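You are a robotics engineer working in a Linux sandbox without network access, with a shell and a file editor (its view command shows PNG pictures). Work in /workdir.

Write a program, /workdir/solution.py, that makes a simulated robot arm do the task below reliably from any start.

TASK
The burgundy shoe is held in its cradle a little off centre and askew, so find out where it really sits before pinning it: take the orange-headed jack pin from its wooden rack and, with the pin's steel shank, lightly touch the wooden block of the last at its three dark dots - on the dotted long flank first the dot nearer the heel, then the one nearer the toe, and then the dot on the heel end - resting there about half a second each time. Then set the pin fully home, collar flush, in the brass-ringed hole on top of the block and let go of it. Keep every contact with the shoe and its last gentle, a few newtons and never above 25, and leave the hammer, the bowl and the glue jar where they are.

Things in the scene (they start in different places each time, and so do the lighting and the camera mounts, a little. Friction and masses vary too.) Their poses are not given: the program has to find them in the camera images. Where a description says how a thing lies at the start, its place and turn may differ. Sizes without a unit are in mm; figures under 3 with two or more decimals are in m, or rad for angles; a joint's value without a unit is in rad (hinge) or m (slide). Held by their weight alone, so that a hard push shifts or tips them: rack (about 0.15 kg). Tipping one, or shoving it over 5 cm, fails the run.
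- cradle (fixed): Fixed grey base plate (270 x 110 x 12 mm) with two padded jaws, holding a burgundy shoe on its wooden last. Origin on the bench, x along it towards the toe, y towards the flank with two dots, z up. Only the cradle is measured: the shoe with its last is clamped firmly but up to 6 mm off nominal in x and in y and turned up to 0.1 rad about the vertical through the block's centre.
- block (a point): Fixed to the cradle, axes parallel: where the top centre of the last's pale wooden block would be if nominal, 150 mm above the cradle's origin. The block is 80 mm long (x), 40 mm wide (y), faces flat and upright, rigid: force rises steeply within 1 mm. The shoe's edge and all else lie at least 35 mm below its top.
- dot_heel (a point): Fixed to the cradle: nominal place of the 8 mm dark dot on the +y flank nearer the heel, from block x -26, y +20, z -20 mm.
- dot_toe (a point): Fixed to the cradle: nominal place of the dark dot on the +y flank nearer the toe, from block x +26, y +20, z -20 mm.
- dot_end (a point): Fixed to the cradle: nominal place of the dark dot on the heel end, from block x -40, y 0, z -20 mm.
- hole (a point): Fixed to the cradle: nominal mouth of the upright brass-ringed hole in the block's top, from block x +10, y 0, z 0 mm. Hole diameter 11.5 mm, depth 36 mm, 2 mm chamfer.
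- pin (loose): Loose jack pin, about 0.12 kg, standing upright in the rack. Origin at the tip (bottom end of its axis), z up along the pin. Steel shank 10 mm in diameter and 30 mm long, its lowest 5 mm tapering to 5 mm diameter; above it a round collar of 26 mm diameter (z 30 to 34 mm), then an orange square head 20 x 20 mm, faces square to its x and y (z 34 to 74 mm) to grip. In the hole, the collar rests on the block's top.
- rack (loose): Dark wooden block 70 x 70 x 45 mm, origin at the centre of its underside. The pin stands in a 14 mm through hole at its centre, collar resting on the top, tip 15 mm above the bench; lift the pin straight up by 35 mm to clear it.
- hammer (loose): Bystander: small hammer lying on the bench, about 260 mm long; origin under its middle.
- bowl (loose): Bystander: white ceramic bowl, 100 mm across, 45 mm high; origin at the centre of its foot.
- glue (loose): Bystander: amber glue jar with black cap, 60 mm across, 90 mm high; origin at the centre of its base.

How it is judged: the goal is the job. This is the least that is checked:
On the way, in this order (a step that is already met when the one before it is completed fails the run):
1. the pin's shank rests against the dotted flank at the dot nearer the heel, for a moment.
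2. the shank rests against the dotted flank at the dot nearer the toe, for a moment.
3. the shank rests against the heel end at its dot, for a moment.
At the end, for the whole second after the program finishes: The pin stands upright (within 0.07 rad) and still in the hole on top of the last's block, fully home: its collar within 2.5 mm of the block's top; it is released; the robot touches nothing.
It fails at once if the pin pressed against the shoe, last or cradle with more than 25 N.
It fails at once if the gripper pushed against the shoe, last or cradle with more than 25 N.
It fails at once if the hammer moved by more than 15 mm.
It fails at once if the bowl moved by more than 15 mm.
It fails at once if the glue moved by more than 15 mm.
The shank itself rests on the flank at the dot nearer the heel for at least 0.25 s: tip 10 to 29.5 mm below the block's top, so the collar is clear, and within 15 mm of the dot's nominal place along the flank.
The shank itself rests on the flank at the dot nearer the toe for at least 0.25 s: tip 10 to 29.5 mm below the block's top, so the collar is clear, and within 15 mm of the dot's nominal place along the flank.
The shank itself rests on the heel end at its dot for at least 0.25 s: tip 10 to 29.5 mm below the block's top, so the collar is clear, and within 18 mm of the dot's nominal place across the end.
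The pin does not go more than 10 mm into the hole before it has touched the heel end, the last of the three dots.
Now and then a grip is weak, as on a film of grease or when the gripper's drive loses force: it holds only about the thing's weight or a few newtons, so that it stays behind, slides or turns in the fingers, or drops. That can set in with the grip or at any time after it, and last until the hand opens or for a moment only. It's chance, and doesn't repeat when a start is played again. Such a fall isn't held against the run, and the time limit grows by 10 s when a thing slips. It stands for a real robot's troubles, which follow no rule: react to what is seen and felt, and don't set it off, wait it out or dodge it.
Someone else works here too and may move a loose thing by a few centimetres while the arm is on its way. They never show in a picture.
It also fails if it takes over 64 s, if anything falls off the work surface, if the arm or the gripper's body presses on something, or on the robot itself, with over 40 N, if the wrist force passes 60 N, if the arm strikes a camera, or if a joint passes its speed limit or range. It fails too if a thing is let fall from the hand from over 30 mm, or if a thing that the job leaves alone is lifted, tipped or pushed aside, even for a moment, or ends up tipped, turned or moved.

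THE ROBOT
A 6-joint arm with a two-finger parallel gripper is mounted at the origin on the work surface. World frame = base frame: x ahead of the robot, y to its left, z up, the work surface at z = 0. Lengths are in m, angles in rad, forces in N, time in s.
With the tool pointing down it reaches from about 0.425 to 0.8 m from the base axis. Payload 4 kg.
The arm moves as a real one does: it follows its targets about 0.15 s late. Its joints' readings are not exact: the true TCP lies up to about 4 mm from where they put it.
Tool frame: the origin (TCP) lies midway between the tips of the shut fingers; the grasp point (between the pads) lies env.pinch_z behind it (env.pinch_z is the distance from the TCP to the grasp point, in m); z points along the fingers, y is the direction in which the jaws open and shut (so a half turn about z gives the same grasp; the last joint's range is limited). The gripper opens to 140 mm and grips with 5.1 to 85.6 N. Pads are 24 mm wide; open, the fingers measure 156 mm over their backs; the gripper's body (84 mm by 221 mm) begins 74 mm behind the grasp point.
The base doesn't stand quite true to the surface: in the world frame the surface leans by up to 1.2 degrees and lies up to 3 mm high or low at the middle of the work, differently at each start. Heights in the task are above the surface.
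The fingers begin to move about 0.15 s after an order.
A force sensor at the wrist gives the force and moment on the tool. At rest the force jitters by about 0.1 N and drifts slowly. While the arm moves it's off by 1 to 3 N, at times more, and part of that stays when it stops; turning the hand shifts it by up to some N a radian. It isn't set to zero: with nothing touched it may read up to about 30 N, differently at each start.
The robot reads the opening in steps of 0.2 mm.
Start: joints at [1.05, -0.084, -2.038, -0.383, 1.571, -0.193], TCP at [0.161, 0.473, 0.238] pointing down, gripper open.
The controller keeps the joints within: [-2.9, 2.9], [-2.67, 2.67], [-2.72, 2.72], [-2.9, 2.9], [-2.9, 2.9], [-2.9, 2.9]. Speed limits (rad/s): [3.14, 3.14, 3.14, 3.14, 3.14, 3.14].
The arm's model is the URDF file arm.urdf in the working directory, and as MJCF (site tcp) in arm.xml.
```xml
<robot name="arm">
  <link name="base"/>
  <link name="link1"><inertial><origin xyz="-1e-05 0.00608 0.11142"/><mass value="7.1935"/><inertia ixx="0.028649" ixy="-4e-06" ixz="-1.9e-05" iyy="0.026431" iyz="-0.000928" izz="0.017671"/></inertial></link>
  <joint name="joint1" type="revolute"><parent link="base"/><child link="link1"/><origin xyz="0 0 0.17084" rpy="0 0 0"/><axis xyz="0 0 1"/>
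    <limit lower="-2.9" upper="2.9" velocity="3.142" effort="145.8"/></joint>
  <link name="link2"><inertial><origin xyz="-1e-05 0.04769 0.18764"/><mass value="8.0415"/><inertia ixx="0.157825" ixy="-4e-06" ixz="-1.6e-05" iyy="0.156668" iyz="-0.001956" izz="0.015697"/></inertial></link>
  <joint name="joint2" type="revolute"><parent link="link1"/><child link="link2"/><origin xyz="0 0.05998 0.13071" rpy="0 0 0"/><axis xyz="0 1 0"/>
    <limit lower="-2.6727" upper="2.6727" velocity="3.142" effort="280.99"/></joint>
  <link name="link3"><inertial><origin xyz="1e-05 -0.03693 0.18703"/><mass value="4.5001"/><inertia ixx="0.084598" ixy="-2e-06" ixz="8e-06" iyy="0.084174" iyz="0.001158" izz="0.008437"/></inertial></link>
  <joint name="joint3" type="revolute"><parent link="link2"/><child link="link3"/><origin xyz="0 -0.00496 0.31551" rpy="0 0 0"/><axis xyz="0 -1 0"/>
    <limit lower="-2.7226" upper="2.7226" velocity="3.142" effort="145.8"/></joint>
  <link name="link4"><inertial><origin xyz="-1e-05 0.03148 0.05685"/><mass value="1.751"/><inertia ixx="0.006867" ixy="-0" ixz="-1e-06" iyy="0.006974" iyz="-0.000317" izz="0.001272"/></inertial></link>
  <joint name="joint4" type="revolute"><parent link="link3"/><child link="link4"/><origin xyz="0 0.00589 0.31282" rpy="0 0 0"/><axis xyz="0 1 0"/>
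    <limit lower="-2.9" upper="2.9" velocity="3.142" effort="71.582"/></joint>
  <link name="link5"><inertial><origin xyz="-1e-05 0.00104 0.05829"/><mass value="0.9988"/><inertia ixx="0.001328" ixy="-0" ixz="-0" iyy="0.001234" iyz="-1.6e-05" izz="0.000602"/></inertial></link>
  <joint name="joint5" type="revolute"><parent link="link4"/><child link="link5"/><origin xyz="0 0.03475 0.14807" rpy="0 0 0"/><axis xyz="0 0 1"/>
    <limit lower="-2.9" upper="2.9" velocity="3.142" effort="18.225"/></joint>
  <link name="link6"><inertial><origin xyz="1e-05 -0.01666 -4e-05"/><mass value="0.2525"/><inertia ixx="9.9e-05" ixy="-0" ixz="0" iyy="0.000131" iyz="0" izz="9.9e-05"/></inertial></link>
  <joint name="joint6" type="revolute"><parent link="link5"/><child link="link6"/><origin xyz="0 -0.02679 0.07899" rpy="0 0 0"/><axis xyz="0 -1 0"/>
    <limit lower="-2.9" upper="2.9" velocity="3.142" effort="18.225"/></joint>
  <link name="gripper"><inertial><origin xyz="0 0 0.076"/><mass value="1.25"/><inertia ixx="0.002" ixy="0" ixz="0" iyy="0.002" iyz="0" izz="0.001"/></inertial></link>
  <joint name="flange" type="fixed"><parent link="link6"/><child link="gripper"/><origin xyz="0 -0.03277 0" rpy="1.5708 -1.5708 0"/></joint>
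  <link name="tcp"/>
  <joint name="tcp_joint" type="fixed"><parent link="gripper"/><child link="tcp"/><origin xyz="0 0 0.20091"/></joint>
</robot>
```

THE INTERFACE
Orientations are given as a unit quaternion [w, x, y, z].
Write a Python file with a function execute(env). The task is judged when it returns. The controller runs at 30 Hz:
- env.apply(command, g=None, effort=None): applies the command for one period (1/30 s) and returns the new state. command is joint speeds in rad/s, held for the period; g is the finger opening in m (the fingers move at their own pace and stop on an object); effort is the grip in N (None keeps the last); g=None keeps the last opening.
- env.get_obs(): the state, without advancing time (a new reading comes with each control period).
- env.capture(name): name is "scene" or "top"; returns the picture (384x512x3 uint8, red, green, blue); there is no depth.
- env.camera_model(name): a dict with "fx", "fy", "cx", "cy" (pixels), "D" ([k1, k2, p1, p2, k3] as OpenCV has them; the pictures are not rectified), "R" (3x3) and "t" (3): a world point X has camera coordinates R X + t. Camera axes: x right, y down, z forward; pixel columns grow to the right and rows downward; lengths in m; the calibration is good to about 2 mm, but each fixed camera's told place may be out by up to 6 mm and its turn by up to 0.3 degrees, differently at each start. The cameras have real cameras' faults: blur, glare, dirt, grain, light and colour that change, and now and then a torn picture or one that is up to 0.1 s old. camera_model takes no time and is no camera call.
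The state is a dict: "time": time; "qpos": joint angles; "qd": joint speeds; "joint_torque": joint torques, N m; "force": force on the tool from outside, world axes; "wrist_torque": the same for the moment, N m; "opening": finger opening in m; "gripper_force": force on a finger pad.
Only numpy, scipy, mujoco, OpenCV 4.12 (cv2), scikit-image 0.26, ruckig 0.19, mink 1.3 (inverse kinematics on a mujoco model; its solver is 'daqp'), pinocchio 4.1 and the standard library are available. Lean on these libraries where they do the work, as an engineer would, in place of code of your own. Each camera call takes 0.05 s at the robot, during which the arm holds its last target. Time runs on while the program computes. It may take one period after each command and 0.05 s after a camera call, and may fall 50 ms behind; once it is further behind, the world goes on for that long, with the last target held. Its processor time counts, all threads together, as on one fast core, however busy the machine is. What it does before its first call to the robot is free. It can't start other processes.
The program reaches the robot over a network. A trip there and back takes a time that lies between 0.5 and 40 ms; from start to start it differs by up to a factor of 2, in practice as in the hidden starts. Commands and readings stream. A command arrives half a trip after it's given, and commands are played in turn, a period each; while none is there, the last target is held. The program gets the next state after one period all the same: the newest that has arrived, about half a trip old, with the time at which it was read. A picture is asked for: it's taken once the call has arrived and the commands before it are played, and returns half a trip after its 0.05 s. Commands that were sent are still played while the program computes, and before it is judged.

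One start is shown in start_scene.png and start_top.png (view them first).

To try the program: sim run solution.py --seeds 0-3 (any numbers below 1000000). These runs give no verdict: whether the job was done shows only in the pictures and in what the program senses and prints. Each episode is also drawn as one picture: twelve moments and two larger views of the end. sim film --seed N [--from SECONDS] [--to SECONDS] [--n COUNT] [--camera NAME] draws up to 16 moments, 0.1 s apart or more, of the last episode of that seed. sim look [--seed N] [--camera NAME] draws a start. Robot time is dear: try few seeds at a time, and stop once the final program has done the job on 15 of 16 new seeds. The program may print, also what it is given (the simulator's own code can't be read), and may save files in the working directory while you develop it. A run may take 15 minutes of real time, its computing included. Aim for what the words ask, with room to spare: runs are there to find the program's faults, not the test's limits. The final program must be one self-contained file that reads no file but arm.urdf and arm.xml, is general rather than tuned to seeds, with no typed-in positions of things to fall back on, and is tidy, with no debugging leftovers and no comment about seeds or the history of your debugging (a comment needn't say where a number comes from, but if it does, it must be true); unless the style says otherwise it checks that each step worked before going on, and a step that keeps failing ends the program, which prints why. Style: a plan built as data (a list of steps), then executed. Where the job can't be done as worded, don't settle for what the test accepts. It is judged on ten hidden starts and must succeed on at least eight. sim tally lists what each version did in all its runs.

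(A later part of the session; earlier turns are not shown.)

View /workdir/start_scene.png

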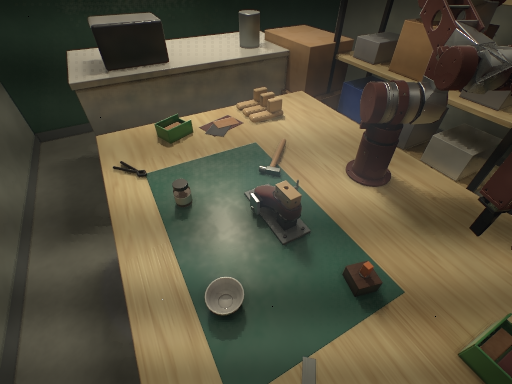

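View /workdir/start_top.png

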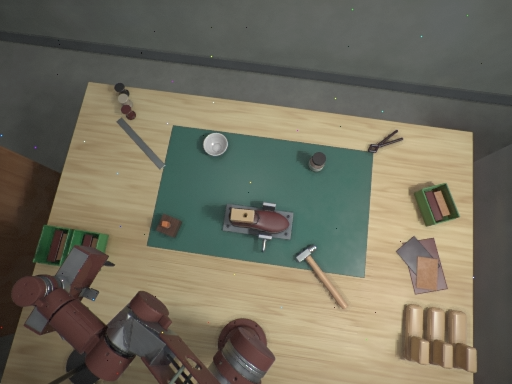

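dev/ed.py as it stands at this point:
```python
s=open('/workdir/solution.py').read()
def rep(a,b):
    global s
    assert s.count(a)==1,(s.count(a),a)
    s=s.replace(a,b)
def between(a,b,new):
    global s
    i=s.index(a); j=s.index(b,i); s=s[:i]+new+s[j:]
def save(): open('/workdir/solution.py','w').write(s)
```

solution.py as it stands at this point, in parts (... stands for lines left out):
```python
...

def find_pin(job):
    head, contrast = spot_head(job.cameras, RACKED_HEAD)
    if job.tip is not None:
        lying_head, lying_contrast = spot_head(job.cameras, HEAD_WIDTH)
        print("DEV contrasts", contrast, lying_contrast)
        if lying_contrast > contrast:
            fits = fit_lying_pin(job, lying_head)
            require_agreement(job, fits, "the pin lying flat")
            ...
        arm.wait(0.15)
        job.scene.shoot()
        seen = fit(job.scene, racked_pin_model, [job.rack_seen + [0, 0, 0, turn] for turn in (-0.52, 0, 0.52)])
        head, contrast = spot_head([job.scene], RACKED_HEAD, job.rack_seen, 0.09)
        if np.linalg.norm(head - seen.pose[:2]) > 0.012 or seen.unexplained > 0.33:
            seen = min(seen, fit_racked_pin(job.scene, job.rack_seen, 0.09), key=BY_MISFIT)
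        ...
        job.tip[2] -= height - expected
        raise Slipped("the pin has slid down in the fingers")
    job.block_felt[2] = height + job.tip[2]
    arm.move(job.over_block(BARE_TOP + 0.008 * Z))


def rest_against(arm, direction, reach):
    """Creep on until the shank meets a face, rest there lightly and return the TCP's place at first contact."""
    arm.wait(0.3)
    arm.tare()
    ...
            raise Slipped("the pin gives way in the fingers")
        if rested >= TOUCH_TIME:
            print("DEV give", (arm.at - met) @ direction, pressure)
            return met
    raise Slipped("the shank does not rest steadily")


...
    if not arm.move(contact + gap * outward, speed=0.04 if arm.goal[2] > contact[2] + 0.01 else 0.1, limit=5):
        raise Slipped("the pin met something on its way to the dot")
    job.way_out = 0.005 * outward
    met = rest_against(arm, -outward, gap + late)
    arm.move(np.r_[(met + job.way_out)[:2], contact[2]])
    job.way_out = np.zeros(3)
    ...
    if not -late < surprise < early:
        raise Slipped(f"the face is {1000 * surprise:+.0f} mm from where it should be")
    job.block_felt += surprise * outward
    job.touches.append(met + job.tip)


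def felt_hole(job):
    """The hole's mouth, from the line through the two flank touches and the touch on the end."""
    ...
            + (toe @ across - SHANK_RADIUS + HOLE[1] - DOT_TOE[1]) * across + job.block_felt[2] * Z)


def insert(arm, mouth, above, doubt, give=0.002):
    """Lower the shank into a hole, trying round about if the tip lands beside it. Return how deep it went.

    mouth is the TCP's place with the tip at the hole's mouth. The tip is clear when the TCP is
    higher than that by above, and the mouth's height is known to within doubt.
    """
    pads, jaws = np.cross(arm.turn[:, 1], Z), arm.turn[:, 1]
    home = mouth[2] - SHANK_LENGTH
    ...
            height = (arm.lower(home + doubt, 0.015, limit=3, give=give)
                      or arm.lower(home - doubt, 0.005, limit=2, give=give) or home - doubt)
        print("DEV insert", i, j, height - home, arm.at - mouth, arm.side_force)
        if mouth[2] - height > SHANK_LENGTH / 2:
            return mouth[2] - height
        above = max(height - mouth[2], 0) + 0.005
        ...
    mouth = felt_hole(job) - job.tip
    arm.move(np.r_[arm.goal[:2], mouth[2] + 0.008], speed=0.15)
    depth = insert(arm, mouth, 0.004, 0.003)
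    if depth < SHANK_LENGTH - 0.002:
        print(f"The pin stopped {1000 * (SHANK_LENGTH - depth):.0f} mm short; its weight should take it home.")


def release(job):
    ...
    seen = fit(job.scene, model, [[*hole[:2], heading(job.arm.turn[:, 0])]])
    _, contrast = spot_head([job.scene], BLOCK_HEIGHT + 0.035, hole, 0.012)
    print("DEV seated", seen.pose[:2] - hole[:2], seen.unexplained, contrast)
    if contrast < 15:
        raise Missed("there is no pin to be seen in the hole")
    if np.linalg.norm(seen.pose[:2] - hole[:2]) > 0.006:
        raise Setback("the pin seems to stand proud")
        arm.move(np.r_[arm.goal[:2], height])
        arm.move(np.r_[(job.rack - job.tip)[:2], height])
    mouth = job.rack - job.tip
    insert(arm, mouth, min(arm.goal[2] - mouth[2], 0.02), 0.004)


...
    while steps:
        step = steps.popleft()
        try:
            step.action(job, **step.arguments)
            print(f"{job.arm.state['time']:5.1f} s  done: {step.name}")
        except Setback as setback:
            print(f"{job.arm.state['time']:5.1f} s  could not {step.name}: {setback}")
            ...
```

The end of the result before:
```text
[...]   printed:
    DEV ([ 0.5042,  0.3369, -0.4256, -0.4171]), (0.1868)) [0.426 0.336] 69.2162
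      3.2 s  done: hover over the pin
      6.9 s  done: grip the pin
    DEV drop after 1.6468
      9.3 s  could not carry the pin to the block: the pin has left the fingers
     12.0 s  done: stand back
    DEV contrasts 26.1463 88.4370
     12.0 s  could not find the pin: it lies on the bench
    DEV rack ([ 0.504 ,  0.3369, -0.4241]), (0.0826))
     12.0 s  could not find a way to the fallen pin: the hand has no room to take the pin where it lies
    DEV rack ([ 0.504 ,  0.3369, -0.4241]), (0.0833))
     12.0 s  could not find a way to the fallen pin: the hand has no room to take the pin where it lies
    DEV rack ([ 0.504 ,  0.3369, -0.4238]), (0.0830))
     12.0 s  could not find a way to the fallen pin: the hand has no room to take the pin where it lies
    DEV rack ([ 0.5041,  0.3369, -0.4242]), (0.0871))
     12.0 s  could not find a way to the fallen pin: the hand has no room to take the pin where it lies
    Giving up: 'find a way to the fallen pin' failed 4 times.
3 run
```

```bash
cd /workdir; cat > dev/e8.py <<'E'
import ed,re
from ed import *
between("        head, contrast = spot_head([job.scene], RACKED_HEAD, job.rack_seen, 0.09)","        moved =",'''        if seen.unexplained > 0.3:
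            rough = fit(job.scene, racked_pin_model, scatter(job.rack_seen, 0.072, 0.008))
            seen = min(seen, fit_racked_pin(job.scene, rough.pose, 0.02), key=BY_MISFIT)
        _, contrast = spot_head([job.scene], RACKED_HEAD, seen.pose, 0.012)
        if seen.unexplained > 0.6 or contrast < 10:
            raise Missed("the pin is not to be seen under the hand")
''')
rep("if job.tip is not None:","if job.rack is not None:")
rep("if lying_contrast > contrast:","if lying_contrast > contrast and np.linalg.norm(lying_head - job.rack[:2]) > 0.04:")
rep('''    if contrast < 15:
        raise Missed("there is no pin to be seen in the hole")''','''    if contrast < 10:
        raise Setback("there is no pin to be seen in the hole")''')
rep("doubt, give=0.002):","doubt, enough=SHANK_LENGTH / 2, give=0.002):")
rep("if mouth[2] - height > SHANK_LENGTH / 2:","if mouth[2] - height > enough:")
rep("is known to within doubt.\n","is known to within doubt. A stop less deep than\n    enough is taken for a miss.\n")
rep('''    insert(arm, mouth, min(arm.goal[2] - mouth[2], 0.02), 0.004)''','''    # A tip that misses pushes the pin up in a weak grip; in a firm one a pin that has slid comes home early.
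    weak = arm.state["gripper_force"] < GRIP_FORCE / 2
    insert(arm, mouth, min(arm.goal[2] - mouth[2], 0.02), 0.004, enough=0.015 if weak else 0.006)''')
rep('''    if depth < SHANK_LENGTH - 0.002:
        print(f"The pin stopped {1000 * (SHANK_LENGTH - depth):.0f} mm short; its weight should take it home.")
''','''    return f"it went {1000 * depth:.1f} mm down"
''')
rep('''            step.action(job, **step.arguments)
            print(f"{job.arm.state['time']:5.1f} s  done: {step.name}")''','''            note = step.action(job, **step.arguments)
            print(f"{job.arm.state['time']:5.1f} s  done: {step.name}" + (f" ({note})" if note else ""))''')
rep("    job.touches.append(met + job.tip)\n",'''    job.touches.append(met + job.tip)
    return f"{pressure:.1f} N, {1000 * surprise:+.1f} mm from where it was expected"
''')
rep("met = rest_against(","met, pressure = rest_against(")
rep("            return met\n","            return met, pressure\n")
rep('rest there lightly and return the TCP\'s place at first contact."""','rest there lightly. Return the TCP\'s place at first contact, and the force."""')
rep('''    arm.move(job.over_block(BARE_TOP + 0.008 * Z))
''','''    arm.move(job.over_block(BARE_TOP + 0.008 * Z))
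    return f"{1000 * (height - expected):+.1f} mm from where it was expected"
''')
ed.s=re.sub(r'^ *print\("DEV.*\n','',ed.s,flags=re.M)
save()
E
PYTHONPATH=dev python dev/e8.py; cat solution.py | head -420; awk 'length>120{print FILENAME": "FNR}' solution.py
```

```bash
cd /workdir; tail -n +421 solution.py
```

```text
"""Take the jack pin from its rack, touch the last's three dots with it and set it in the hole.

The cameras place the pin and the block to a few millimetres; the rest is felt. The hand keeps
one orientation from the grip to the release, so the places felt with the shank carry over to
the hole wherever the pin sits between the pads. The job is the list PLAN at the end of the file.
"""
from collections import Counter, deque, namedtuple
from functools import partial
from itertools import pairwise, product
from operator import attrgetter

import cv2
import mink
import mujoco
import numpy as np
from ruckig import ControlInterface, InputParameter, OutputParameter, Result, Ruckig
from scipy.spatial.transform import Rotation

DT = 1 / 30
X, Y, Z = np.eye(3)

# The things. Places on the block are given from the centre of its top.
BLOCK_HEIGHT = 0.150
DOT_HEEL = np.array([-0.026, 0.020, -0.020])
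DOT_TOE = np.array([0.026, 0.020, -0.020])
DOT_END = np.array([-0.040, 0.0, -0.020])
HOLE = np.array([0.010, 0.0, 0.0])
BARE_TOP = np.array([-0.018, 0.0, 0.0])
SHANK_RADIUS, SHANK_LENGTH = 0.005, 0.030
HEAD_WIDTH, HEAD_MIDDLE = 0.020, 0.054
LYING_HEIGHT, LYING_SLOPE = 0.0114, 0.07    # of the head's middle and the axis, when resting on collar and head
RACK_HEIGHT = 0.045
RACKED_HEAD = 0.078      # height of the brightest part of the head, in the rack

# How they are handled.
OPEN, NARROW = 0.060, 0.042
GRIP_FORCE = 70.0
GRIP_HEIGHT = 0.045      # of the fingertips above the pin's tip
TOUCH_DEPTH = 0.023      # of the pin's tip below the block's top
TOUCH_FORCE = 3.0
TOUCH_TIME = 0.55
CREEP = 0.008            # speed at which a contact is sought
CLEARANCE = 0.030        # of the pin's tip over the block while it is carried
CARRY_ACCELERATION, CAREFUL_ACCELERATION = 1.2, 0.6
PAD_HALF_WIDTH = 0.012
SENSOR_TO_SHANK = 0.245
TRIES = 4


class Setback(Exception):
    """A step did not work."""


class Missed(Setback):
    """The hand holds nothing, so the pin has to be looked for."""


class Slipped(Setback):
    """The pin is in the hand, but its place there can no longer be trusted."""


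class Fallen(Setback):
    """The pin lies on the bench."""


def rot_y(angle):
    c, s = np.cos(angle), np.sin(angle)
    return np.array([[c, 0, s], [0, 1.0, 0], [-s, 0, c]])


def rot_z(angle):
    c, s = np.cos(angle), np.sin(angle)
    return np.array([[c, -s, 0], [s, c, 0], [0, 0, 1.0]])


def nearest(angle, wanted, period):
    """The equivalent of angle, modulo period, that lies nearest to wanted."""
    return wanted + (angle - wanted + period / 2) % period - period / 2


def heading(v):
    return np.arctan2(v[1], v[0])


def circle(radius, n):
    a = np.arange(n) * 2 * np.pi / n
    return radius * np.stack([np.cos(a), np.sin(a)], 1)


def blur(image, sigma):
    return cv2.GaussianBlur(image, (0, 0), sigma)


# ---------------------------------------------------------------- seeing: rough search

CELL = 0.003
GRID = np.stack(np.meshgrid(np.arange(0.15, 0.95, CELL), np.arange(-0.6, 0.6, CELL), indexing="ij"), -1)


class Camera:
    def __init__(self, env, name):
        self.env, self.name = env, name
        m = env.camera_model(name)
        self.R, self.t, self.D = (np.array(m[k]) for k in "RtD")
        self.focal, self.middle = np.array([m["fx"], m["fy"]]), np.array([m["cx"], m["cy"]])
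        self.place = -self.R.T @ self.t
        self.image = None

    def shoot(self):
        """The median of three pictures has less grain and leaves out a torn one."""
        self.image = np.median([self.env.capture(self.name) for _ in range(3)], 0).astype(np.float32)

    def project(self, points):
        p = points @ self.R.T + self.t
        x, y = p[..., 0] / p[..., 2], p[..., 1] / p[..., 2]
        k1, k2, p1, p2, k3 = self.D
        r = x * x + y * y
        s = 1 + r * (k1 + r * (k2 + r * k3))
        return self.middle + self.focal * np.stack([x * s + 2 * p1 * x * y + p2 * (r + 2 * x * x),
                                                    y * s + 2 * p2 * x * y + p1 * (r + 2 * y * y)], -1)

    def plan_view(self, height):
        """The red, green and blue of the picture, laid on GRID at this height."""
        uv = self.project(np.dstack([GRID, np.full(GRID.shape[:2], height)])).astype(np.float32)
        return cv2.split(cv2.remap(self.image, uv, None, cv2.INTER_LINEAR, borderMode=cv2.BORDER_REPLICATE))

    def covered(self, spared):
        """A mask of the pixels that show neither the green mat, the pale bench round it, nor the spared rod."""
        red, green, blue = cv2.split(blur(cv2.medianBlur(self.image, 3), 1))
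        mat = green > 1.06 * red
        patches, _ = cv2.findContours(cv2.erode(mat.astype(np.uint8), None), cv2.RETR_LIST, cv2.CHAIN_APPROX_SIMPLE)
        middle = tuple(self.project(GRID.mean((0, 1)) @ np.eye(2, 3)))
        outline = max((cv2.convexHull(p) for p in patches), key=lambda p: cv2.pointPolygonTest(p, middle, True))
        within = cv2.fillConvexPoly(np.zeros(mat.shape, np.uint8), outline, 1) > 0
        bench = ~within & (red > 1.1 * blue) & (green > 0.68 * red)
        free = cv2.polylines((mat | bench).astype(np.uint8), [self.project(spared).astype(np.int32)], False, 1, 15)
        return cv2.erode(free, np.ones((5, 5))) == 0

    def parallax(self, point):
        """How far a point seems to move over the bench for each metre that it rises."""
        return (point - self.place)[:2] / (self.place[2] - point[2])


def sampled(view, offset):
    return np.roll(view, tuple(-np.round(offset / CELL).astype(int)), (0, 1))


def peak(score):
    i = np.unravel_index(score.argmax(), score.shape)
    return GRID[i], score[i]


def spot_head(cameras, height, near=None, within=None):
    """The small orange spot that stands out most in all of these cameras, and by how many levels."""
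    score = 1.0
    for camera in cameras:
        red, green, _ = camera.plan_view(height)
        orange = blur(red - green, 0.004 / CELL)
        ring = np.sort([sampled(orange, p) for p in circle(0.03, 12)], 0)
        score = score * cv2.dilate(np.maximum(orange - ring[-3], 0), np.ones((7, 7)))
    score = blur(score, 1.5) ** (1 / len(cameras))
    if near is not None:
        score *= np.linalg.norm(GRID - near[:2], axis=-1) < within
    return peak(score)


def spot_block(top, scene):
    """Place and turn (to half a turn) of the pale oblong that both cameras see at the block's height."""
    def paleness(camera):
        red, green, blue = camera.plan_view(BLOCK_HEIGHT)
        return blur((np.minimum(red, green) + red + green) / 2 - blue, 1)

    above, aslant = paleness(top), cv2.dilate(paleness(scene), np.ones((7, 7)))
    inside = np.array([(x, y) for x in (-0.028, -0.008, 0.028) for y in (-0.01, 0.01)])
    outside = np.array([(-0.055, 0), (0.055, 0)] + [(x, y) for x in (-0.02, 0.02) for y in (-0.036, 0.036)])
    found = []
    for yaw in np.arange(18) * np.pi / 18:
        turn = rot_z(yaw)[:2, :2].T
        contrast = (np.min([sampled(above, p) for p in inside @ turn], 0)
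                    - np.max([sampled(above, p) for p in outside @ turn], 0))
        xy, score = peak(np.maximum(contrast, 0) * np.min([sampled(aslant, p) for p in inside @ turn], 0))
        found.append((score, *xy, yaw))
    return np.array(max(found)[1:])


# ---------------------------------------------------------------- seeing: fitting models

Face = namedtuple("Face", "corners normal shade")


def oblong(length, width):
    return np.array([[-1, -1], [1, -1], [1, 1], [-1, 1]]) * [length / 2, width / 2]


def prism(outline, bottom, top, top_shade, side_shades):
    low, high = (np.c_[outline, np.full(len(outline), z)] for z in (bottom, top))
    sides = [Face(np.array([low[i - 1], low[i], high[i], high[i - 1]]), np.cross(low[i] - low[i - 1], Z),
                  side_shades[i % len(side_shades)]) for i in range(len(outline))]
    return sides + [Face(low, -Z, top_shade), Face(high, Z, top_shade)]


def disc(centre, u, v, radius, shade):
    return Face(centre + circle(radius, 10) @ np.array([u, v]), np.cross(u, v), shade)


# Faces are drawn in the order given. Those with the same shade get the same colour.
SHANK = prism(circle(SHANK_RADIUS, 6), 0.002, SHANK_LENGTH, 7, [7])
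COLLAR = prism(circle(0.013, 10), SHANK_LENGTH, 0.034, 1, [1])
HEAD = prism(oblong(HEAD_WIDTH, HEAD_WIDTH), 0.034, 0.074, 2, [3, 4, 5, 6])
RACK = prism(oblong(0.07, 0.07), 0, RACK_HEIGHT, 7, [8, 9, 10, 11]) + [disc(RACK_HEIGHT * Z, X, Y, 0.007, 12)]
BLOCK = prism(oblong(0.08, 0.04), -0.035, 0, 7, [8, 9, 10, 11]) + [
    disc(HOLE, X, Y, 0.009, 12), disc(HOLE, X, Y, 0.006, 13),
    disc(DOT_HEEL, Z, X, 0.004, 14), disc(DOT_TOE, Z, X, 0.004, 14), disc(DOT_END, Z, Y, 0.004, 14)]


def block_model(x, y, yaw):
    return [(BLOCK, rot_z(yaw), np.array([x, y, BLOCK_HEIGHT]))]


def rack_model(x, y, yaw):
    return [(RACK, rot_z(yaw), np.array([x, y, 0]))]


def racked_pin_model(x, y, rack_yaw, yaw):
    return rack_model(x, y, rack_yaw) + [(COLLAR + HEAD, rot_z(yaw), np.array([x, y, RACK_HEIGHT - SHANK_LENGTH]))]


def lying_pin_model(x, y, yaw):
    """x and y are those of the head's middle; yaw is the way that the tip points."""
    turn = rot_z(yaw) @ rot_y(-np.pi / 2 - LYING_SLOPE)
    return [(HEAD + COLLAR + SHANK, turn, np.array([x, y, LYING_HEIGHT]) - HEAD_MIDDLE * turn[:, 2])]


class Patch:
    """The piece of a picture around a model, and how well the model drawn there matches it."""
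    FINE = 6
    COLOURS = np.array([[0.2, 0.2, 0.2], [0.7, -0.7, 0], [0.35, 0.35, -0.7]], np.float32)  # shadows count little

    def __init__(self, camera, parts):
        self.camera = camera
        uv = camera.project(np.vstack([f.corners @ R.T + p for faces, R, p in parts for f in faces]))
        self.corner = np.maximum(uv.min(0).astype(int) - 5, 0)
        right, bottom = uv.max(0).astype(int) + 7
        image = camera.image[self.corner[1]:bottom, self.corner[0]:right] @ self.COLOURS.T
        if min(image.shape[:2]) < 8:
            raise Setback("a thing lies at the edge of the picture")
        h, w = self.size = image.shape[:2]
        self.shades = 1 + max(f.shade for faces, _, _ in parts for f in faces)
        self.bins = self.shades * (np.arange(h * self.FINE)[:, None] // self.FINE * w
                                   + np.arange(w * self.FINE) // self.FINE)
        free = (self.draw(parts)[..., 0] > 0.97).astype(np.float32)
        weighted = np.dstack([image * free[..., None], free])
        spread = blur(weighted, 1.5) + 1e-4 * blur(weighted, 6)
        self.used = cv2.dilate(1 - free, np.ones((3, 3))) > 0
        self.ground = (spread[..., :3] / (spread[..., 3:] + 1e-12))[self.used]
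        self.pixels = image[self.used]

    def draw(self, parts):
        """The share of each shade in each pixel. Shade 0 is the ground."""
        h, w = self.size
        shade = np.zeros((h * self.FINE, w * self.FINE), np.uint8)
        for faces, R, p in parts:
            eye = (self.camera.place - p) @ R
            seen = [f for f in faces if (eye - f.corners[0]) @ f.normal > 0]
            uv = self.camera.project(np.vstack([f.corners for f in seen]) @ R.T + p)
            uv = np.round(((uv - self.corner + 0.5) * self.FINE - 0.5) * 16).astype(np.int32)
            for face, corners in zip(seen, np.split(uv, np.cumsum([len(f.corners) for f in seen]))):
                cv2.fillConvexPoly(shade, corners, face.shade, shift=4)
        count = np.bincount((self.bins + shade).ravel(), minlength=h * w * self.shades)
        return blur((count / self.FINE ** 2).astype(np.float32).reshape(h, w, -1), 0.55)

    def misfit(self, parts):
        """What is left of the picture when each shade is given the colour that suits it best."""
        share = self.draw(parts)[self.used].astype(float)
        A, b = share[:, 1:], self.pixels - share[:, :1] * self.ground
        colours = np.linalg.solve(A.T @ A + 0.05 * np.eye(A.shape[1]), A.T @ b + 0.05 * b.sum(0) / A.sum())
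        return (b - A @ colours).ravel()

    def unexplained(self, parts):
        """The misfit as a share of what there would be with nothing but ground."""
        return np.linalg.norm(self.misfit(parts)) / np.linalg.norm(self.pixels - self.ground)


Fit = namedtuple("Fit", "pose unexplained")
BY_MISFIT = attrgetter("unexplained")


def scatter(pose, radius, spacing=0.005):
    """Copies of a pose, moved over a grid within radius."""
    n = int(radius / spacing)
    return [np.r_[pose[0] + i * spacing, pose[1] + j * spacing, pose[2:]]
            for i in range(-n, n + 1) for j in range(-n, n + 1) if np.hypot(i, j) * spacing <= radius + 1e-6]


def fit(camera, model, starts, keep=2):
    """Fit a model's pose (x, y, angles) to a picture, by robust Gauss-Newton from the best few starts."""
    def judged(pose):
        return Fit(pose, Patch(camera, model(*pose)).unexplained(model(*pose)))

    def refined(pose):
        scale = np.array([0.001, 0.001, 0.04, 0.1])[:len(pose)]
        for _ in range(6):
            patch = Patch(camera, model(*pose))
            for _ in range(2):
                r = patch.misfit(model(*pose))
                J = np.stack([patch.misfit(model(*pose + d)) - patch.misfit(model(*pose - d))
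                              for d in np.diag(scale)], 1) / 2
                weight = (1 + (r / (3 * np.median(abs(r)) + 1)) ** 2) ** -0.25
                step = np.linalg.lstsq(J * weight[:, None], -r * weight, rcond=None)[0]
                pose = pose + np.clip(1.3 * step, -4, 4) * scale
            if abs(step).max() < 0.1:
                break
        return judged(pose)

    ranked = sorted((judged(np.array(start, float)) for start in starts), key=BY_MISFIT)
    return min((refined(start.pose) for start in ranked[:keep]), key=BY_MISFIT)


def triangulate(cameras, sightings, heights):
    """The likeliest places of things, from where each camera sees them at their nominal heights.

    Unknown besides the places are the height and lean of the bench and an error for each camera.
    """
    n = len(heights)
    middle = np.mean(sightings, (0, 1))
    bench = np.array([[1, *(np.mean(seen, 0) - middle)] for seen in sightings])
    spread = [0.002, 0.01, 0.01] + [0.0035] * 2 * len(cameras)
    A, b = [np.c_[np.zeros((len(spread), 2 * n)), np.diag(1 / np.array(spread))]], [np.zeros(len(spread))]
    for i, seen in enumerate(sightings):
        for j, (camera, xy) in enumerate(zip(cameras, seen)):
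            A.append(np.c_[np.eye(2, 2 * n, 2 * i), np.outer(camera.parallax(np.r_[xy, heights[i]]), bench[i]),
                           np.eye(2, 2 * len(cameras), 2 * j)] / 0.0012)
            b.append(xy / 0.0012)
    x = np.linalg.lstsq(np.vstack(A), np.concatenate(b), rcond=None)[0]
    return np.c_[x[:2 * n].reshape(n, 2), heights + bench @ x[2 * n:2 * n + 3]]


# ---------------------------------------------------------------- moving and feeling

WRIST = np.vstack([np.c_[circle(r, 8), np.full(8, z)] for r, z in ((0.08, -0.02), (0.05, -0.07))])    # its underside


def straight(start, first_turn, goal, last_turn):
    """The length of a straight move (a radian counts as 0.3 m), and its pose at any share of the way."""
    twist = Rotation.from_matrix(last_turn @ first_turn.T).as_rotvec()

    def pose_at(share):
        return start + share * (goal - start), Rotation.from_rotvec(share * twist).as_matrix() @ first_turn

    return max(np.linalg.norm(goal - start), 0.3 * np.linalg.norm(twist), 1e-6), pose_at


class Arm:
    """Moves the TCP's target (goal, turn) and keeps the latest readings (at, force, ...)."""

    def __init__(self, env):
        self.env = env
        model = mujoco.MjModel.from_xml_path("arm.xml")
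        self.commanded, self.measured = mink.Configuration(model), mink.Configuration(model)
        self.task = mink.FrameTask("tcp", "site", position_cost=1.0, orientation_cost=0.3)
        self.holding = False
        self.grip_trusted = False       # while it is, a sag in the pad force interrupts whatever is going on
        self.acceleration = CARRY_ACCELERATION
        self.wrenches = deque(maxlen=6)
        self.zero = np.zeros(6)
        self.read(env.get_obs())
        self.align()

    def read(self, state):
        self.state = state
        self.measured.update(state["qpos"])
        self.pose = self.measured.get_transform_frame_to_world("tcp", "site")
        self.at = self.pose.translation().copy()
        self.wrenches.append(np.r_[state["force"], state["wrist_torque"]])

    def align(self):
        """At rest and touching nothing, take the measured pose to be the commanded one."""
        self.commanded.update(self.state["qpos"])
        self.goal, self.turn = self.at.copy(), self.pose.rotation().as_matrix()

    def tare(self):
        self.zero = np.mean(self.wrenches, 0)

    @property
    def force(self):
        return (self.wrenches[-1] - self.zero)[:3]

    @property
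    def side_force(self):
        """The level force on the tip of a downward hand, from the moment, which is far less noisy."""
        return np.cross(Z, (self.wrenches[-1] - self.zero)[3:]) / SENSOR_TO_SHANK

    def solve(self, joints, goal, turn):
        self.task.set_target(mink.SE3.from_rotation_and_translation(mink.SO3.from_matrix(turn), goal))
        for _ in range(2):
            joints.integrate_inplace(mink.solve_ik(joints, [self.task], 1.0, "daqp", 1e-6), 1.0)

    def rehearse(self, poses, is_clear, q=None):
        """The joints after straight moves from the first pose through the others, beginning at q.

        None if the arm would come near a joint limit or a singularity, or its wrist would not be clear.
        """
        joints = mink.Configuration(self.commanded.model, self.commanded.q if q is None else q)
        margin = joints.model.jnt_range[:, 1] - 0.12
        for last, pose in pairwise(poses):
            length, pose_at = straight(*last, *pose)
            for share in np.linspace(0, 1, int(length / 0.04) + 2)[1:]:
                self.solve(joints, *pose_at(share))
                q = joints.q
                if (np.any(abs(q) > margin) or abs(q[2]) < 0.35 or abs(np.sin(q[4])) < 0.45
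                        or np.linalg.norm(self.task.compute_error(joints)) > 0.005):
                    return None
                links = [joints.data.body(name).xpos for name in ("link4", "link6", "gripper")]
                spine = np.vstack([np.linspace(links[0], links[1], 6), links[2]])
                if spine[:, 2].min() < 0.09 or not is_clear((spine[:, None] + WRIST).reshape(-1, 3)):
                    return None
        return q

    def send(self, opening=None, effort=None):
        before = self.commanded.q
solution.py: 557
solution.py: 687
solution.py: 840
```

```text
        self.solve(self.commanded, self.goal, self.turn)
        speeds = (self.commanded.q - before) / DT
        speeds /= max(1.0, abs(speeds).max() / 2.5)
        self.commanded.update(before + speeds * DT)
        self.read(self.env.apply(speeds, opening, effort))

    def grip_fault(self):
        if self.holding and self.state["opening"] < 0.6 * HEAD_WIDTH:
            return Missed("the pin has left the fingers")
        if self.grip_trusted and self.state["gripper_force"] < GRIP_FORCE / 2:
            return Slipped("the grip has weakened")
        return None

    def tick(self, velocity=0.0, opening=None, effort=None):
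        self.goal = self.goal + velocity * DT
        self.send(opening, effort)
        if fault := self.grip_fault():
            raise fault

    def wait(self, seconds, opening=None, effort=None):
        for _ in range(round(seconds / DT)):
            self.tick(opening=opening, effort=effort)

    def move(self, goal, turn=None, speed=0.45, limit=None):
        """Go in a straight line. Stop and return False if the force changes by more than limit."""
        length, pose_at = straight(self.goal, self.turn, goal, self.turn if turn is None else turn)
        profile, wanted, now = Ruckig(1, DT), InputParameter(1), OutputParameter(1)
        wanted.target_position, wanted.max_velocity = [length], [speed]
        wanted.max_acceleration, wanted.max_jerk = [self.acceleration], [10.0]
        result, fault = Result.Working, None
        while result == Result.Working:
            result = profile.update(wanted, now)
            now.pass_to_input(wanted)
            self.goal, self.turn = pose_at(now.new_position[0] / length)
            self.send()
            if limit and np.linalg.norm(self.force) > limit:
                self.goal = self.at.copy()
                return False
            if fault := fault or self.grip_fault():
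                wanted.control_interface = ControlInterface.Velocity    # brake smoothly
        if fault:
            raise fault
        return True

    def lower(self, floor, speed, limit=2.5, give=0.0):
        """Go down until something bears limit newtons (return the height) or to floor (return None).

        With give, in m/s for each newton, the hand also yields to sideways forces.
        """
        while self.goal[2] > floor:
            side = self.side_force
            side *= max(0.0, 1 - 0.3 / (np.linalg.norm(side) + 1e-9))
            ease = np.clip(1.2 - np.linalg.norm(side) / 4, 0.1, 1) if give else 1
            self.tick(give * side - ease * speed * Z)
            if self.force[2] > limit:
                self.goal[2] = self.at[2] + 0.0005
                return self.at[2]
        return None

    def let_go(self, opening=OPEN):
        self.holding = self.grip_trusted = False
        self.acceleration = CARRY_ACCELERATION
        self.wait(0.5, opening)
        if self.state["opening"] < 1.5 * HEAD_WIDTH:
            raise Setback("the fingers do not open")


def pointing_down(yaw):
    return rot_z(yaw) @ np.diag([1.0, -1, -1])


# ---------------------------------------------------------------- the steps

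class Job:
    """The arm, the cameras and what has been found out so far."""

    def __init__(self, env):
        self.arm = Arm(env)
        self.cameras = self.top, self.scene = Camera(env, "top"), Camera(env, "scene")
        self.home = self.arm.goal.copy(), self.arm.turn
        self.block_sightings = None             # the pose of block_model in each camera
        self.block = self.block_turn = None     # the centre of the block's top as seen, and its axes
        self.block_felt = None                  # the same centre, put right by each touch
        self.rack_seen = None                   # the pose of racked_pin_model in the scene camera
        self.rack = None                        # the mouth of the rack's hole
        self.off_centre = np.zeros(3)           # how far beside that the fingers felt the pin
        self.tip = None                         # from the TCP to the tip of the held pin
        self.touches = []                       # where the tip was at each dot
        self.way_out = np.zeros(3)              # the move that takes the shank off the face it is on
        self.lying = None                       # a fallen pin's head, and the way its tip points
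        self.rescue = None                      # how it will be stood up again

    def over_block(self, offset):
        """The TCP's place when the pin's tip is at this offset from the centre of the block's top."""
        return self.block_felt + self.block_turn @ offset - self.tip

    def rack_moved(self, seen):
        self.rack[:2] += seen[:2] - self.rack_seen[:2]
        self.rack_seen[:len(seen)] = seen

    def locate(self, pin_fits, height):
        """Place the block and the pin together, so that the cameras' errors are the same in both."""
        sightings = [[pose[:2] for pose in self.block_sightings], [f.pose[:2] for f in pin_fits]]
        self.block, pin = triangulate(self.cameras, sightings, np.array([BLOCK_HEIGHT, height]))
        return pin


def take_pictures(job):
    for camera in job.cameras:
        camera.shoot()


def require_agreement(job, fits, name):
    if max(f.unexplained for f in fits) > 0.65 or np.linalg.norm((fits[0].pose - fits[1].pose)[:2]) > 0.03:
        take_pictures(job)
        raise Setback(f"the cameras do not both show {name}")


def find_block(job):
    rough = spot_block(job.top, job.scene)
    above = fit(job.top, block_model, [rough, rough - [0, 0, np.pi]])
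    aslant = fit(job.scene, block_model, scatter(above.pose, 0.025))
    require_agreement(job, [above, aslant], "the block")
    job.block_sightings = above.pose, aslant.pose
    job.block_turn = rot_z(above.pose[2] + np.clip(aslant.pose[2] - above.pose[2], -0.04, 0.04) / 2)


def fit_racked_pin(camera, near, within):
    head, _ = spot_head([camera], RACKED_HEAD, near, within)
    rough = fit(camera, racked_pin_model, [start for yaw in (-0.52, 0, 0.52)
                                           for start in scatter([*head, yaw, yaw], 0.012, 0.006)])
    return fit(camera, racked_pin_model, [rough.pose + [0, 0, 0, turn] for turn in (-0.52, 0, 0.52)])


def fit_lying_pin(job, head):
    """The fits in both cameras, with the shank at whichever end of the head suits the pictures better."""
    above = fit(job.top, lying_pin_model, [start for d in circle(1, 12) for start in scatter([*head, heading(d)], 0.005)])
    errors = [pose[:2] - job.block_sightings[0][:2] for pose in job.block_sightings]
    ends = [[fit(camera, lying_pin_model, scatter(above.pose + [*error, flip], 0.005))
             for camera, error in zip(job.cameras, errors)] for flip in (0, np.pi)]
    evidence = 0.0
    for camera, *fits in zip(job.cameras, *ends):
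        one, other = (lying_pin_model(*f.pose) for f in fits)
        patch = Patch(camera, one + other)
        evidence += np.log(patch.unexplained(other) / patch.unexplained(one))
    return ends[0] if evidence > 0 else ends[1]


def find_pin(job):
    head, contrast = spot_head(job.cameras, RACKED_HEAD)
    if job.rack is not None:
        lying_head, lying_contrast = spot_head(job.cameras, HEAD_WIDTH)
        if lying_contrast > contrast and np.linalg.norm(lying_head - job.rack[:2]) > 0.04:
            fits = fit_lying_pin(job, lying_head)
            require_agreement(job, fits, "the pin lying flat")
            job.lying = job.locate(fits, LYING_HEIGHT), np.mean([f.pose[2] for f in fits])
            raise Fallen("it lies on the bench")
    fits = [fit_racked_pin(camera, head, 0.025) for camera in job.cameras]
    require_agreement(job, fits, "the pin in its rack")
    job.rack, job.rack_seen = job.locate(fits, RACK_HEIGHT), fits[1].pose


def grip_turn(job):
    """Square to the pin's head, with the gap between the fingers towards the scene camera."""
    yaw = nearest(job.rack_seen[3], heading(job.scene.place - job.rack), np.pi / 2)
    return pointing_down(nearest(yaw, heading(job.home[1][:, 0]), np.pi))


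def hover_over_pin(job):
    """Stop over the pin and look again, for it may have been moved meanwhile."""
    arm = job.arm
    arm.tick(opening=OPEN, effort=GRIP_FORCE)
    for _ in range(TRIES):
        arm.move(job.rack + 0.085 * Z, grip_turn(job))
        arm.wait(0.15)
        job.scene.shoot()
        seen = fit(job.scene, racked_pin_model, [job.rack_seen + [0, 0, 0, turn] for turn in (-0.52, 0, 0.52)])
        if seen.unexplained > 0.3:
            rough = fit(job.scene, racked_pin_model, scatter(job.rack_seen, 0.072, 0.008))
            seen = min(seen, fit_racked_pin(job.scene, rough.pose, 0.02), key=BY_MISFIT)
        _, contrast = spot_head([job.scene], RACKED_HEAD, seen.pose, 0.012)
        if seen.unexplained > 0.6 or contrast < 10:
            raise Missed("the pin is not to be seen under the hand")
        moved = np.linalg.norm((seen.pose - job.rack_seen)[:2])
        job.rack_moved(seen.pose)
        if moved < 0.008:
            arm.tick()
            arm.align()
            return
    raise Missed("the pin does not stay put")


def centre_on_head(arm):
    """Close slowly, and centre the hand when a finger meets the head, so as not to drag the rack."""
    opening = NARROW
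    arm.wait(0.4, opening, effort=10)
    arm.tare()
    while opening > 0.6 * HEAD_WIDTH and arm.state["gripper_force"] < 0.05:
        opening -= 0.018 * DT
        arm.tick(opening=opening)
    gap = arm.state["opening"] - HEAD_WIDTH
    jaws, push = arm.turn[:, 1], 0.0
    if gap > 0.002:
        for _ in range(4):
            push += arm.side_force @ jaws
            arm.tick(opening=HEAD_WIDTH + gap)
        arm.move(arm.goal + np.sign(push) * jaws * (gap / 2 - 0.0005))


def squeeze(arm):
    for _ in range(TRIES):
        arm.wait(0.4, 0.0, effort=10)
        arm.wait(0.3, effort=GRIP_FORCE)
        if abs(arm.state["opening"] - HEAD_WIDTH) > 0.003:
            raise Missed(f"the fingers stopped {1000 * arm.state['opening']:.0f} mm apart")
        if arm.state["gripper_force"] > GRIP_FORCE / 2:
            arm.holding = True
            return
        print("The grip is weak: gripping afresh.")
        arm.let_go(NARROW)
    raise Missed("the grip stays weak")


def grip_pin(job):
    arm = job.arm
    tip = job.rack - SHANK_LENGTH * Z
    if abs(arm.state["opening"] - OPEN) > 0.005:
        raise Missed("the fingers are not open")
    arm.move(np.r_[tip[:2], arm.goal[2] - 0.015], grip_turn(job))
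    arm.tare()
    if not arm.move(tip + GRIP_HEIGHT * Z, speed=0.07, limit=6):
        raise Missed("the fingers met something on their way down")
    centre_on_head(arm)
    squeeze(arm)
    arm.grip_trusted = True
    job.tip = tip - arm.at
    job.off_centre = -(job.tip @ arm.turn[:, 1]) * arm.turn[:, 1]


def carry_to_block(job):
    arm = job.arm
    job.block_felt, job.touches = job.block.copy(), []
    over = job.over_block(BARE_TOP + CLEARANCE * Z)
    arm.move(arm.goal + 0.04 * Z, speed=0.1)
    arm.move(np.r_[arm.goal[:2], over[2]])
    arm.move(over)


def feel_top(job):
    """Touch the top with the tip, since the dots lie at a set depth below it."""
    arm = job.arm
    expected = job.over_block(BARE_TOP)[2]
    arm.wait(0.35)
    arm.tare()
    height = arm.lower(expected + 0.006, 0.018, limit=2.5) or arm.lower(expected - 0.012, CREEP, limit=2)
    if height is None:
        raise Slipped("the tip found no top")
    if height - expected > 0.007:
        job.tip[2] -= height - expected
        raise Slipped("the pin has slid down in the fingers")
    job.block_felt[2] = height + job.tip[2]
    arm.move(job.over_block(BARE_TOP + 0.008 * Z))
    return f"{1000 * (height - expected):+.1f} mm from where it was expected"


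def rest_against(arm, direction, reach):
    """Creep on until the shank meets a face, rest there lightly. Return the TCP's place at first contact, and the force."""
    arm.wait(0.3)
    arm.tare()
    start, met = arm.at, None
    while (pressure := -arm.side_force @ direction) < 1.0:
        met = None if pressure < 0.3 else arm.at if met is None else met
        if met is not None and (arm.at - met) @ direction > 0.002:
            raise Slipped("the pin gives way in the fingers")
        if (arm.at - start) @ direction > reach:
            raise Slipped("the shank found no face")
        arm.tick(CREEP * direction)
    met = arm.at if met is None else met
    arm.goal -= 0.0006 * direction
    rested = 0.0
    for _ in range(round(3 * TOUCH_TIME / DT)):
        arm.tick(0.0011 * (TOUCH_FORCE - pressure) * direction)
        pressure = -arm.side_force @ direction
        rested = rested + DT if pressure > 1.0 else 0.0
        if (arm.at - met) @ direction > 0.0015:
            raise Slipped("the pin gives way in the fingers")
        if rested >= TOUCH_TIME:
            return met, pressure
    raise Slipped("the shank does not rest steadily")


def touch_dot(job, dot, normal, gap, early, late, by_way_of=()):
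    """Come to the dot from gap away.

    A face met more than early or late from where it is expected shows that the pin has turned in
    the fingers, or has slid so that its collar touches.
    """
    arm = job.arm
    outward = job.block_turn @ normal
    contact = job.over_block(np.r_[dot[:2], -TOUCH_DEPTH] + SHANK_RADIUS * normal)
    for offset in by_way_of:
        arm.move(job.over_block(np.array(offset)), speed=0.15)
    if not arm.move(contact + gap * outward, speed=0.04 if arm.goal[2] > contact[2] + 0.01 else 0.1, limit=5):
        raise Slipped("the pin met something on its way to the dot")
    job.way_out = 0.005 * outward
    met, pressure = rest_against(arm, -outward, gap + late)
    arm.move(np.r_[(met + job.way_out)[:2], contact[2]])
    job.way_out = np.zeros(3)
    surprise = (met - contact) @ outward
    if not -late < surprise < early:
        raise Slipped(f"the face is {1000 * surprise:+.0f} mm from where it should be")
    job.block_felt += surprise * outward
    job.touches.append(met + job.tip)
    return f"{pressure:.1f} N, {1000 * surprise:+.1f} mm from where it was expected"


def felt_hole(job):
    """The hole's mouth, from the line through the two flank touches and the touch on the end."""
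    heel, toe, end = job.touches
    turn = rot_z(heading(toe - heel))
    along, across = turn[:, 0], turn[:, 1]
    return ((end @ along + SHANK_RADIUS + HOLE[0] - DOT_END[0]) * along
            + (toe @ across - SHANK_RADIUS + HOLE[1] - DOT_TOE[1]) * across + job.block_felt[2] * Z)


def insert(arm, mouth, above, doubt, enough=SHANK_LENGTH / 2, give=0.002):
    """Lower the shank into a hole, trying round about if the tip lands beside it. Return how deep it went.

    mouth is the TCP's place with the tip at the hole's mouth. The tip is clear when the TCP is
    higher than that by above, and the mouth's height is known to within doubt. A stop less deep than
    enough is taken for a miss.
    """
    pads, jaws = np.cross(arm.turn[:, 1], Z), arm.turn[:, 1]
    home = mouth[2] - SHANK_LENGTH
    for i, j in ((0, 0), (1, 0), (-1, 0), (0, 1), (0, -1), (2, 0), (-2, 0), (1, 1), (-1, 1), (-1, -1), (1, -1)):
        arm.move(np.r_[(mouth + 0.006 * (i * pads + j * jaws))[:2], arm.goal[2]], speed=0.15)
        arm.move(np.r_[arm.goal[:2], mouth[2] + above], speed=0.1)
        arm.wait(0.25)
        arm.tare()
        height = arm.lower(mouth[2] - doubt - 0.002, 0.014, limit=3, give=give)
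        if height is None:
            arm.grip_trusted = False    # from here on the hole holds the pin, however weak the grip
            height = (arm.lower(home + doubt, 0.015, limit=3, give=give)
                      or arm.lower(home - doubt, 0.005, limit=2, give=give) or home - doubt)
        if mouth[2] - height > enough:
            return mouth[2] - height
        above = max(height - mouth[2], 0) + 0.005
        arm.move(np.r_[arm.goal[:2], mouth[2] + above])
    raise Slipped("the tip does not find the hole")


def seat_pin(job):
    arm = job.arm
    mouth = felt_hole(job) - job.tip
    arm.move(np.r_[arm.goal[:2], mouth[2] + 0.008], speed=0.15)
    depth = insert(arm, mouth, 0.004, 0.003)
    return f"it went {1000 * depth:.1f} mm down"


def release(job):
    job.arm.let_go()
    job.arm.move(job.arm.goal + 0.075 * Z)


def confirm_seated(job):
    job.arm.wait(0.2)
    job.scene.shoot()
    block = block_model(*job.block_sightings[1])
    hole = block[0][1] @ HOLE + block[0][2]

    def model(x, y, yaw):
        return block + [(COLLAR + HEAD, rot_z(yaw), np.array([x, y, BLOCK_HEIGHT - SHANK_LENGTH]))]

    seen = fit(job.scene, model, [[*hole[:2], heading(job.arm.turn[:, 0])]])
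    _, contrast = spot_head([job.scene], BLOCK_HEIGHT + 0.035, hole, 0.012)
    if contrast < 10:
        raise Setback("there is no pin to be seen in the hole")
    if np.linalg.norm(seen.pose[:2] - hole[:2]) > 0.006:
        raise Setback("the pin seems to stand proud")


def look_at_rack(job):
    """Find the empty rack again, for it may have been moved."""
    job.scene.shoot()
    seen = fit(job.scene, rack_model, [job.rack_seen[:3]])
    if seen.unexplained > 0.35:
        seen = fit(job.scene, rack_model, [seen.pose, *scatter(job.rack_seen[:3], 0.06, 0.01)])
    if seen.unexplained < 0.45:
        job.rack_moved(seen.pose)


def return_to_rack(job):
    """Stand the pin in its rack again, so that it can be gripped afresh."""
    arm = job.arm
    arm.grip_trusted, arm.acceleration = False, CAREFUL_ACCELERATION
    arm.move(arm.goal + job.way_out)
    job.way_out = np.zeros(3)
    if np.linalg.norm((arm.goal + job.tip - job.rack)[:2]) > 0.02:
        if np.linalg.norm((arm.goal + job.tip - job.rack)[:2]) > 0.12:
            look_at_rack(job)
        height = job.block[2] + CLEARANCE - job.tip[2]
        arm.move(np.r_[arm.goal[:2], height])
        arm.move(np.r_[(job.rack - job.tip)[:2], height])
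    mouth = job.rack - job.tip
    # A tip that misses pushes the pin up in a weak grip; in a firm one a pin that has slid comes home early.
    weak = arm.state["gripper_force"] < GRIP_FORCE / 2
    insert(arm, mouth, min(arm.goal[2] - mouth[2], 0.02), 0.004, enough=0.015 if weak else 0.006)


def stand_back(job):
    arm = job.arm
    arm.let_go()
    arm.move(np.r_[arm.goal[:2], max(arm.goal[2], job.home[0][2])])
    arm.move(*job.home)
    arm.wait(0.2)


# ---------------------------------------------------------------- standing a fallen pin up

Rescue = namedtuple("Rescue", "shift grip upright")    # two grips to shift the pin (or none), the last grip, its turn at the rack
HIGH = 0.22      # a height at which the hand clears everything, however it leans


def lattice(xs, ys, zs):
    return np.stack(np.meshgrid(xs, ys, zs), -1).reshape(-1, 3)


# Points of the hand in the tool frame, with a few millimetres to spare.
BODY = lattice(np.linspace(-0.047, 0.047, 6), np.linspace(-0.115, 0.115, 13), [-0.081, -0.11, -0.14, -0.17])
HAND = np.vstack([BODY, lattice([-0.014, 0.014], [-0.033, 0.033], [-0.005, -0.03, -0.055])])
# Generous boxes round the block, shoe, jaws and plate: opposite corners and top, from the block's top centre.
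SHOE_AND_CRADLE = [((-0.046, -0.026), (0.046, 0.026), 0.008), ((-0.058, -0.04), (0.06, 0.04), -0.032),
                   ((0.06, -0.05), (0.185, 0.05), -0.032), ((0.05, -0.14), (0.15, 0.085), -0.06),
                   ((-0.088, -0.06), (0.2, 0.06), -0.13)]


def is_clear(job, masks, points):
    """Whether these points, and the way down to them, keep off the cradle, the shoe, the rack and all else."""
    points = np.vstack([points + rise * Z for rise in (0, 0.03, 0.07)])
    local = (points - job.block) @ job.block_turn
    from_rack = np.linalg.norm((points - job.rack)[:, :2], axis=1)
    hit = (from_rack < 0.05) & (points[:, 2] < job.rack[2] + 0.005)
    for low, high, top in SHOE_AND_CRADLE:
        hit |= np.all((local[:, :2] > low) & (local[:, :2] < high), 1) & (local[:, 2] < top)
    # Anything else is no taller than the jar, and lies where both cameras see something.
    other = (from_rack > 0.085) & np.any(abs(local[:, :2] - [0.055, 0]) > [0.17, 0.09], 1) & (points[:, 2] < 0.105)
    for camera, mask in zip(job.cameras, masks):
        u, v = np.clip(camera.project(points).round().astype(int), 0, np.array(mask.shape[::-1]) - 1).T
        other &= mask[v, u]
    return not np.any(hit | other)


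class Grip:
    """The hand on a lying pin, leaning over its head, with the fingertips just down on the bench."""

    def __init__(self, head, yaw, lean, flip):
        self.head, self.yaw, self.lean, self.flip = head, yaw, lean, flip
        self.turn = rot_z(yaw) @ rot_y(-lean) @ pointing_down(flip)
        self.goal = head + rot_z(yaw) @ [0.010 * np.sin(lean), 0, PAD_HALF_WIDTH * abs(np.sin(lean)) - LYING_HEIGHT]
        self.down, self.up = (self.goal, self.turn), (np.r_[self.goal[:2], HIGH], self.turn)
        self.hand = self.goal + HAND @ self.turn.T

    def upright(self, yaw):
        """The turn of the hand that makes the pin hang straight down."""
        return rot_z(yaw) @ rot_y(np.pi / 2 + LYING_SLOPE - self.lean) @ pointing_down(self.flip)


def plan_rescue(job):
    """Choose how to lean the hand on the lying pin, so that leaning it the other way stands the pin up.

    Where there is no room for that, the pin is first shifted to open ground.
    """
    look_at_rack(job)
    arm, (head, yaw) = job.arm, job.lying
    masks = [camera.covered(head + np.outer([-0.02, 0.05], rot_z(yaw) @ X)) for camera in job.cameras]
    clear = partial(is_clear, job, masks)
    set_down, over = job.rack + 0.022 * Z, np.r_[job.rack[:2], HIGH]

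    def finish(grip, q):
        for swing in (1.6, -1.6, 1.3, -1.3, 1.9, -1.9):
            turn = grip.upright(heading(job.rack) + swing + np.pi)
            way = [grip.up, (over, turn), (set_down, turn), (over, turn), (over, job.home[1])]
            if clear(set_down + BODY @ turn.T) and arm.rehearse(way, clear, q) is not None:
                return turn
        return None

    grips = [Grip(head, yaw, lean, flip) for lean, flip in product((0.7, 0.5, 0.3, 0.0, -0.3), (0, np.pi))]
    grips = [(g, arm.rehearse([(arm.goal, arm.turn), g.up, g.down, g.up], clear)) for g in grips if clear(g.hand)]
    grips = [(g, q) for g, q in grips if q is not None]
    for grip, q in grips:
        if grip.lean >= 0.5 and (turn := finish(grip, q)) is not None:
            job.rescue = Rescue((), grip, turn)
            return
    places = [np.r_[job.rack[:2] + d, head[2]] for d in circle(0.13, 10)]
    places = [p for p in places if clear(p + lattice(*[np.linspace(-0.06, 0.06, 7)] * 2, 0))]
    for (first, q), place, swing in product(grips[:2], places, (1.9, -1.9)):
        laid, grip = (Grip(place, heading(place) + swing, lean, first.flip) for lean in (first.lean, 0.7))
        if not (clear(laid.hand) and clear(grip.hand)):
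            continue
        then = arm.rehearse([first.up, laid.up, laid.down, grip.down, grip.up], clear, q)
        if then is not None and (turn := finish(grip, then)) is not None:
            job.rescue = Rescue((first, laid), grip, turn)
            return
    take_pictures(job)
    raise Setback("the hand has no room to take the pin where it lies")


def feel_bench(arm, grip, clearance):
    """Bring the hand down to just over the bench. Return how much higher than expected that is."""
    arm.move(grip.goal + clearance * Z, grip.turn, speed=0.08)
    arm.wait(0.25)
    arm.tare()
    height = arm.lower(grip.goal[2] - 0.010, CREEP, limit=2)
    if height is None:
        raise Missed("the fingers found no bench")
    arm.move(np.r_[arm.goal[:2], height + 0.002])
    return height - grip.goal[2]


def grip_fallen_pin(job):
    arm, grip = job.arm, job.rescue.grip
    first, laid = job.rescue.shift or (grip, None)
    arm.tick(opening=NARROW)
    arm.move(*first.up)
    arm.move(first.goal + 0.025 * Z)
    rise = feel_bench(arm, first, 0.008)
    centre_on_head(arm)
    squeeze(arm)
    if laid:
        arm.move(*first.up)
        arm.move(*laid.up)
        arm.move(laid.goal + (rise + 0.008) * Z)
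        arm.let_go(NARROW)
        arm.move(grip.goal + (rise + 0.008) * Z, grip.turn)
        rise = feel_bench(arm, grip, rise + 0.004)
        squeeze(arm)
    tip = grip.head + HEAD_MIDDLE * (rot_z(grip.yaw) @ rot_y(-LYING_SLOPE) @ X) + rise * Z - arm.at
    job.tip = job.rescue.upright @ ((tip @ grip.turn) * [1, 0, 1])


def stand_pin_in_rack(job):
    arm = job.arm
    mouth = job.rack + job.off_centre - job.tip
    arm.move(np.r_[arm.goal[:2], HIGH])
    arm.move(np.r_[mouth[:2], HIGH], job.rescue.upright, speed=0.35)
    arm.move(mouth + 0.015 * Z)
    try:
        insert(arm, mouth, 0.009, 0.003, give=0.0)
    except Slipped as setback:
        raise Setback(str(setback)) from None
    arm.let_go()
    arm.move(np.r_[arm.goal[:2], HIGH])
    arm.move(arm.goal, job.home[1], speed=0.35)
    job.rack_seen[3] = heading(job.rescue.upright[:, 1])


# ---------------------------------------------------------------- the plan

Step = namedtuple("Step", "name action arguments", defaults=[{}])

LOOK = [Step("take pictures", take_pictures), Step("find the block", find_block), Step("find the pin", find_pin)]
WORK = [
    Step("hover over the pin", hover_over_pin),
    Step("grip the pin", grip_pin),
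    Step("carry the pin to the block", carry_to_block),
    Step("feel the block's top", feel_top),
    Step("touch the flank dot nearer the heel", touch_dot,
         dict(dot=DOT_HEEL, normal=Y, gap=0.011, early=0.0045, late=0.009, by_way_of=[(-0.026, 0.036, 0.008)])),
    Step("touch the flank dot nearer the toe", touch_dot,
         dict(dot=DOT_TOE, normal=Y, gap=0.005, early=0.003, late=0.003)),
    Step("touch the dot on the heel end", touch_dot,
         dict(dot=DOT_END, normal=-X, gap=0.010, early=0.0045, late=0.009, by_way_of=[(-0.056, 0.033, -TOUCH_DEPTH)])),
    Step("set the pin home", seat_pin),
    Step("let go", release),
    Step("see that the pin stands in the hole", confirm_seated),
]
PLAN = LOOK + WORK

# What takes the place of the remaining steps after a setback. Any other setback repeats its step.
REMEDIES = {
    Missed: [Step("stand back", stand_back), Step("take pictures", take_pictures),
             Step("find the pin", find_pin)] + WORK,
    Fallen: [Step("find a way to the fallen pin", plan_rescue), Step("grip the fallen pin", grip_fallen_pin),
             Step("stand the pin in its rack", stand_pin_in_rack)] + WORK,
    Slipped: [Step("put the pin back in the rack", return_to_rack), Step("let go", release)] + WORK,
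}


def execute(env):
    cv2.setNumThreads(1)
    job = Job(env)
    steps, failures = deque(PLAN), Counter()
    while steps:
        step = steps.popleft()
        try:
            note = step.action(job, **step.arguments)
            print(f"{job.arm.state['time']:5.1f} s  done: {step.name}" + (f" ({note})" if note else ""))
        except Setback as setback:
            print(f"{job.arm.state['time']:5.1f} s  could not {step.name}: {setback}")
            failures[step.name] += 1
            if failures[step.name] >= TRIES:
                print(f"Giving up: '{step.name}' failed {TRIES} times.")
                return
            steps = deque(REMEDIES.get(type(setback), [step, *steps]))
```

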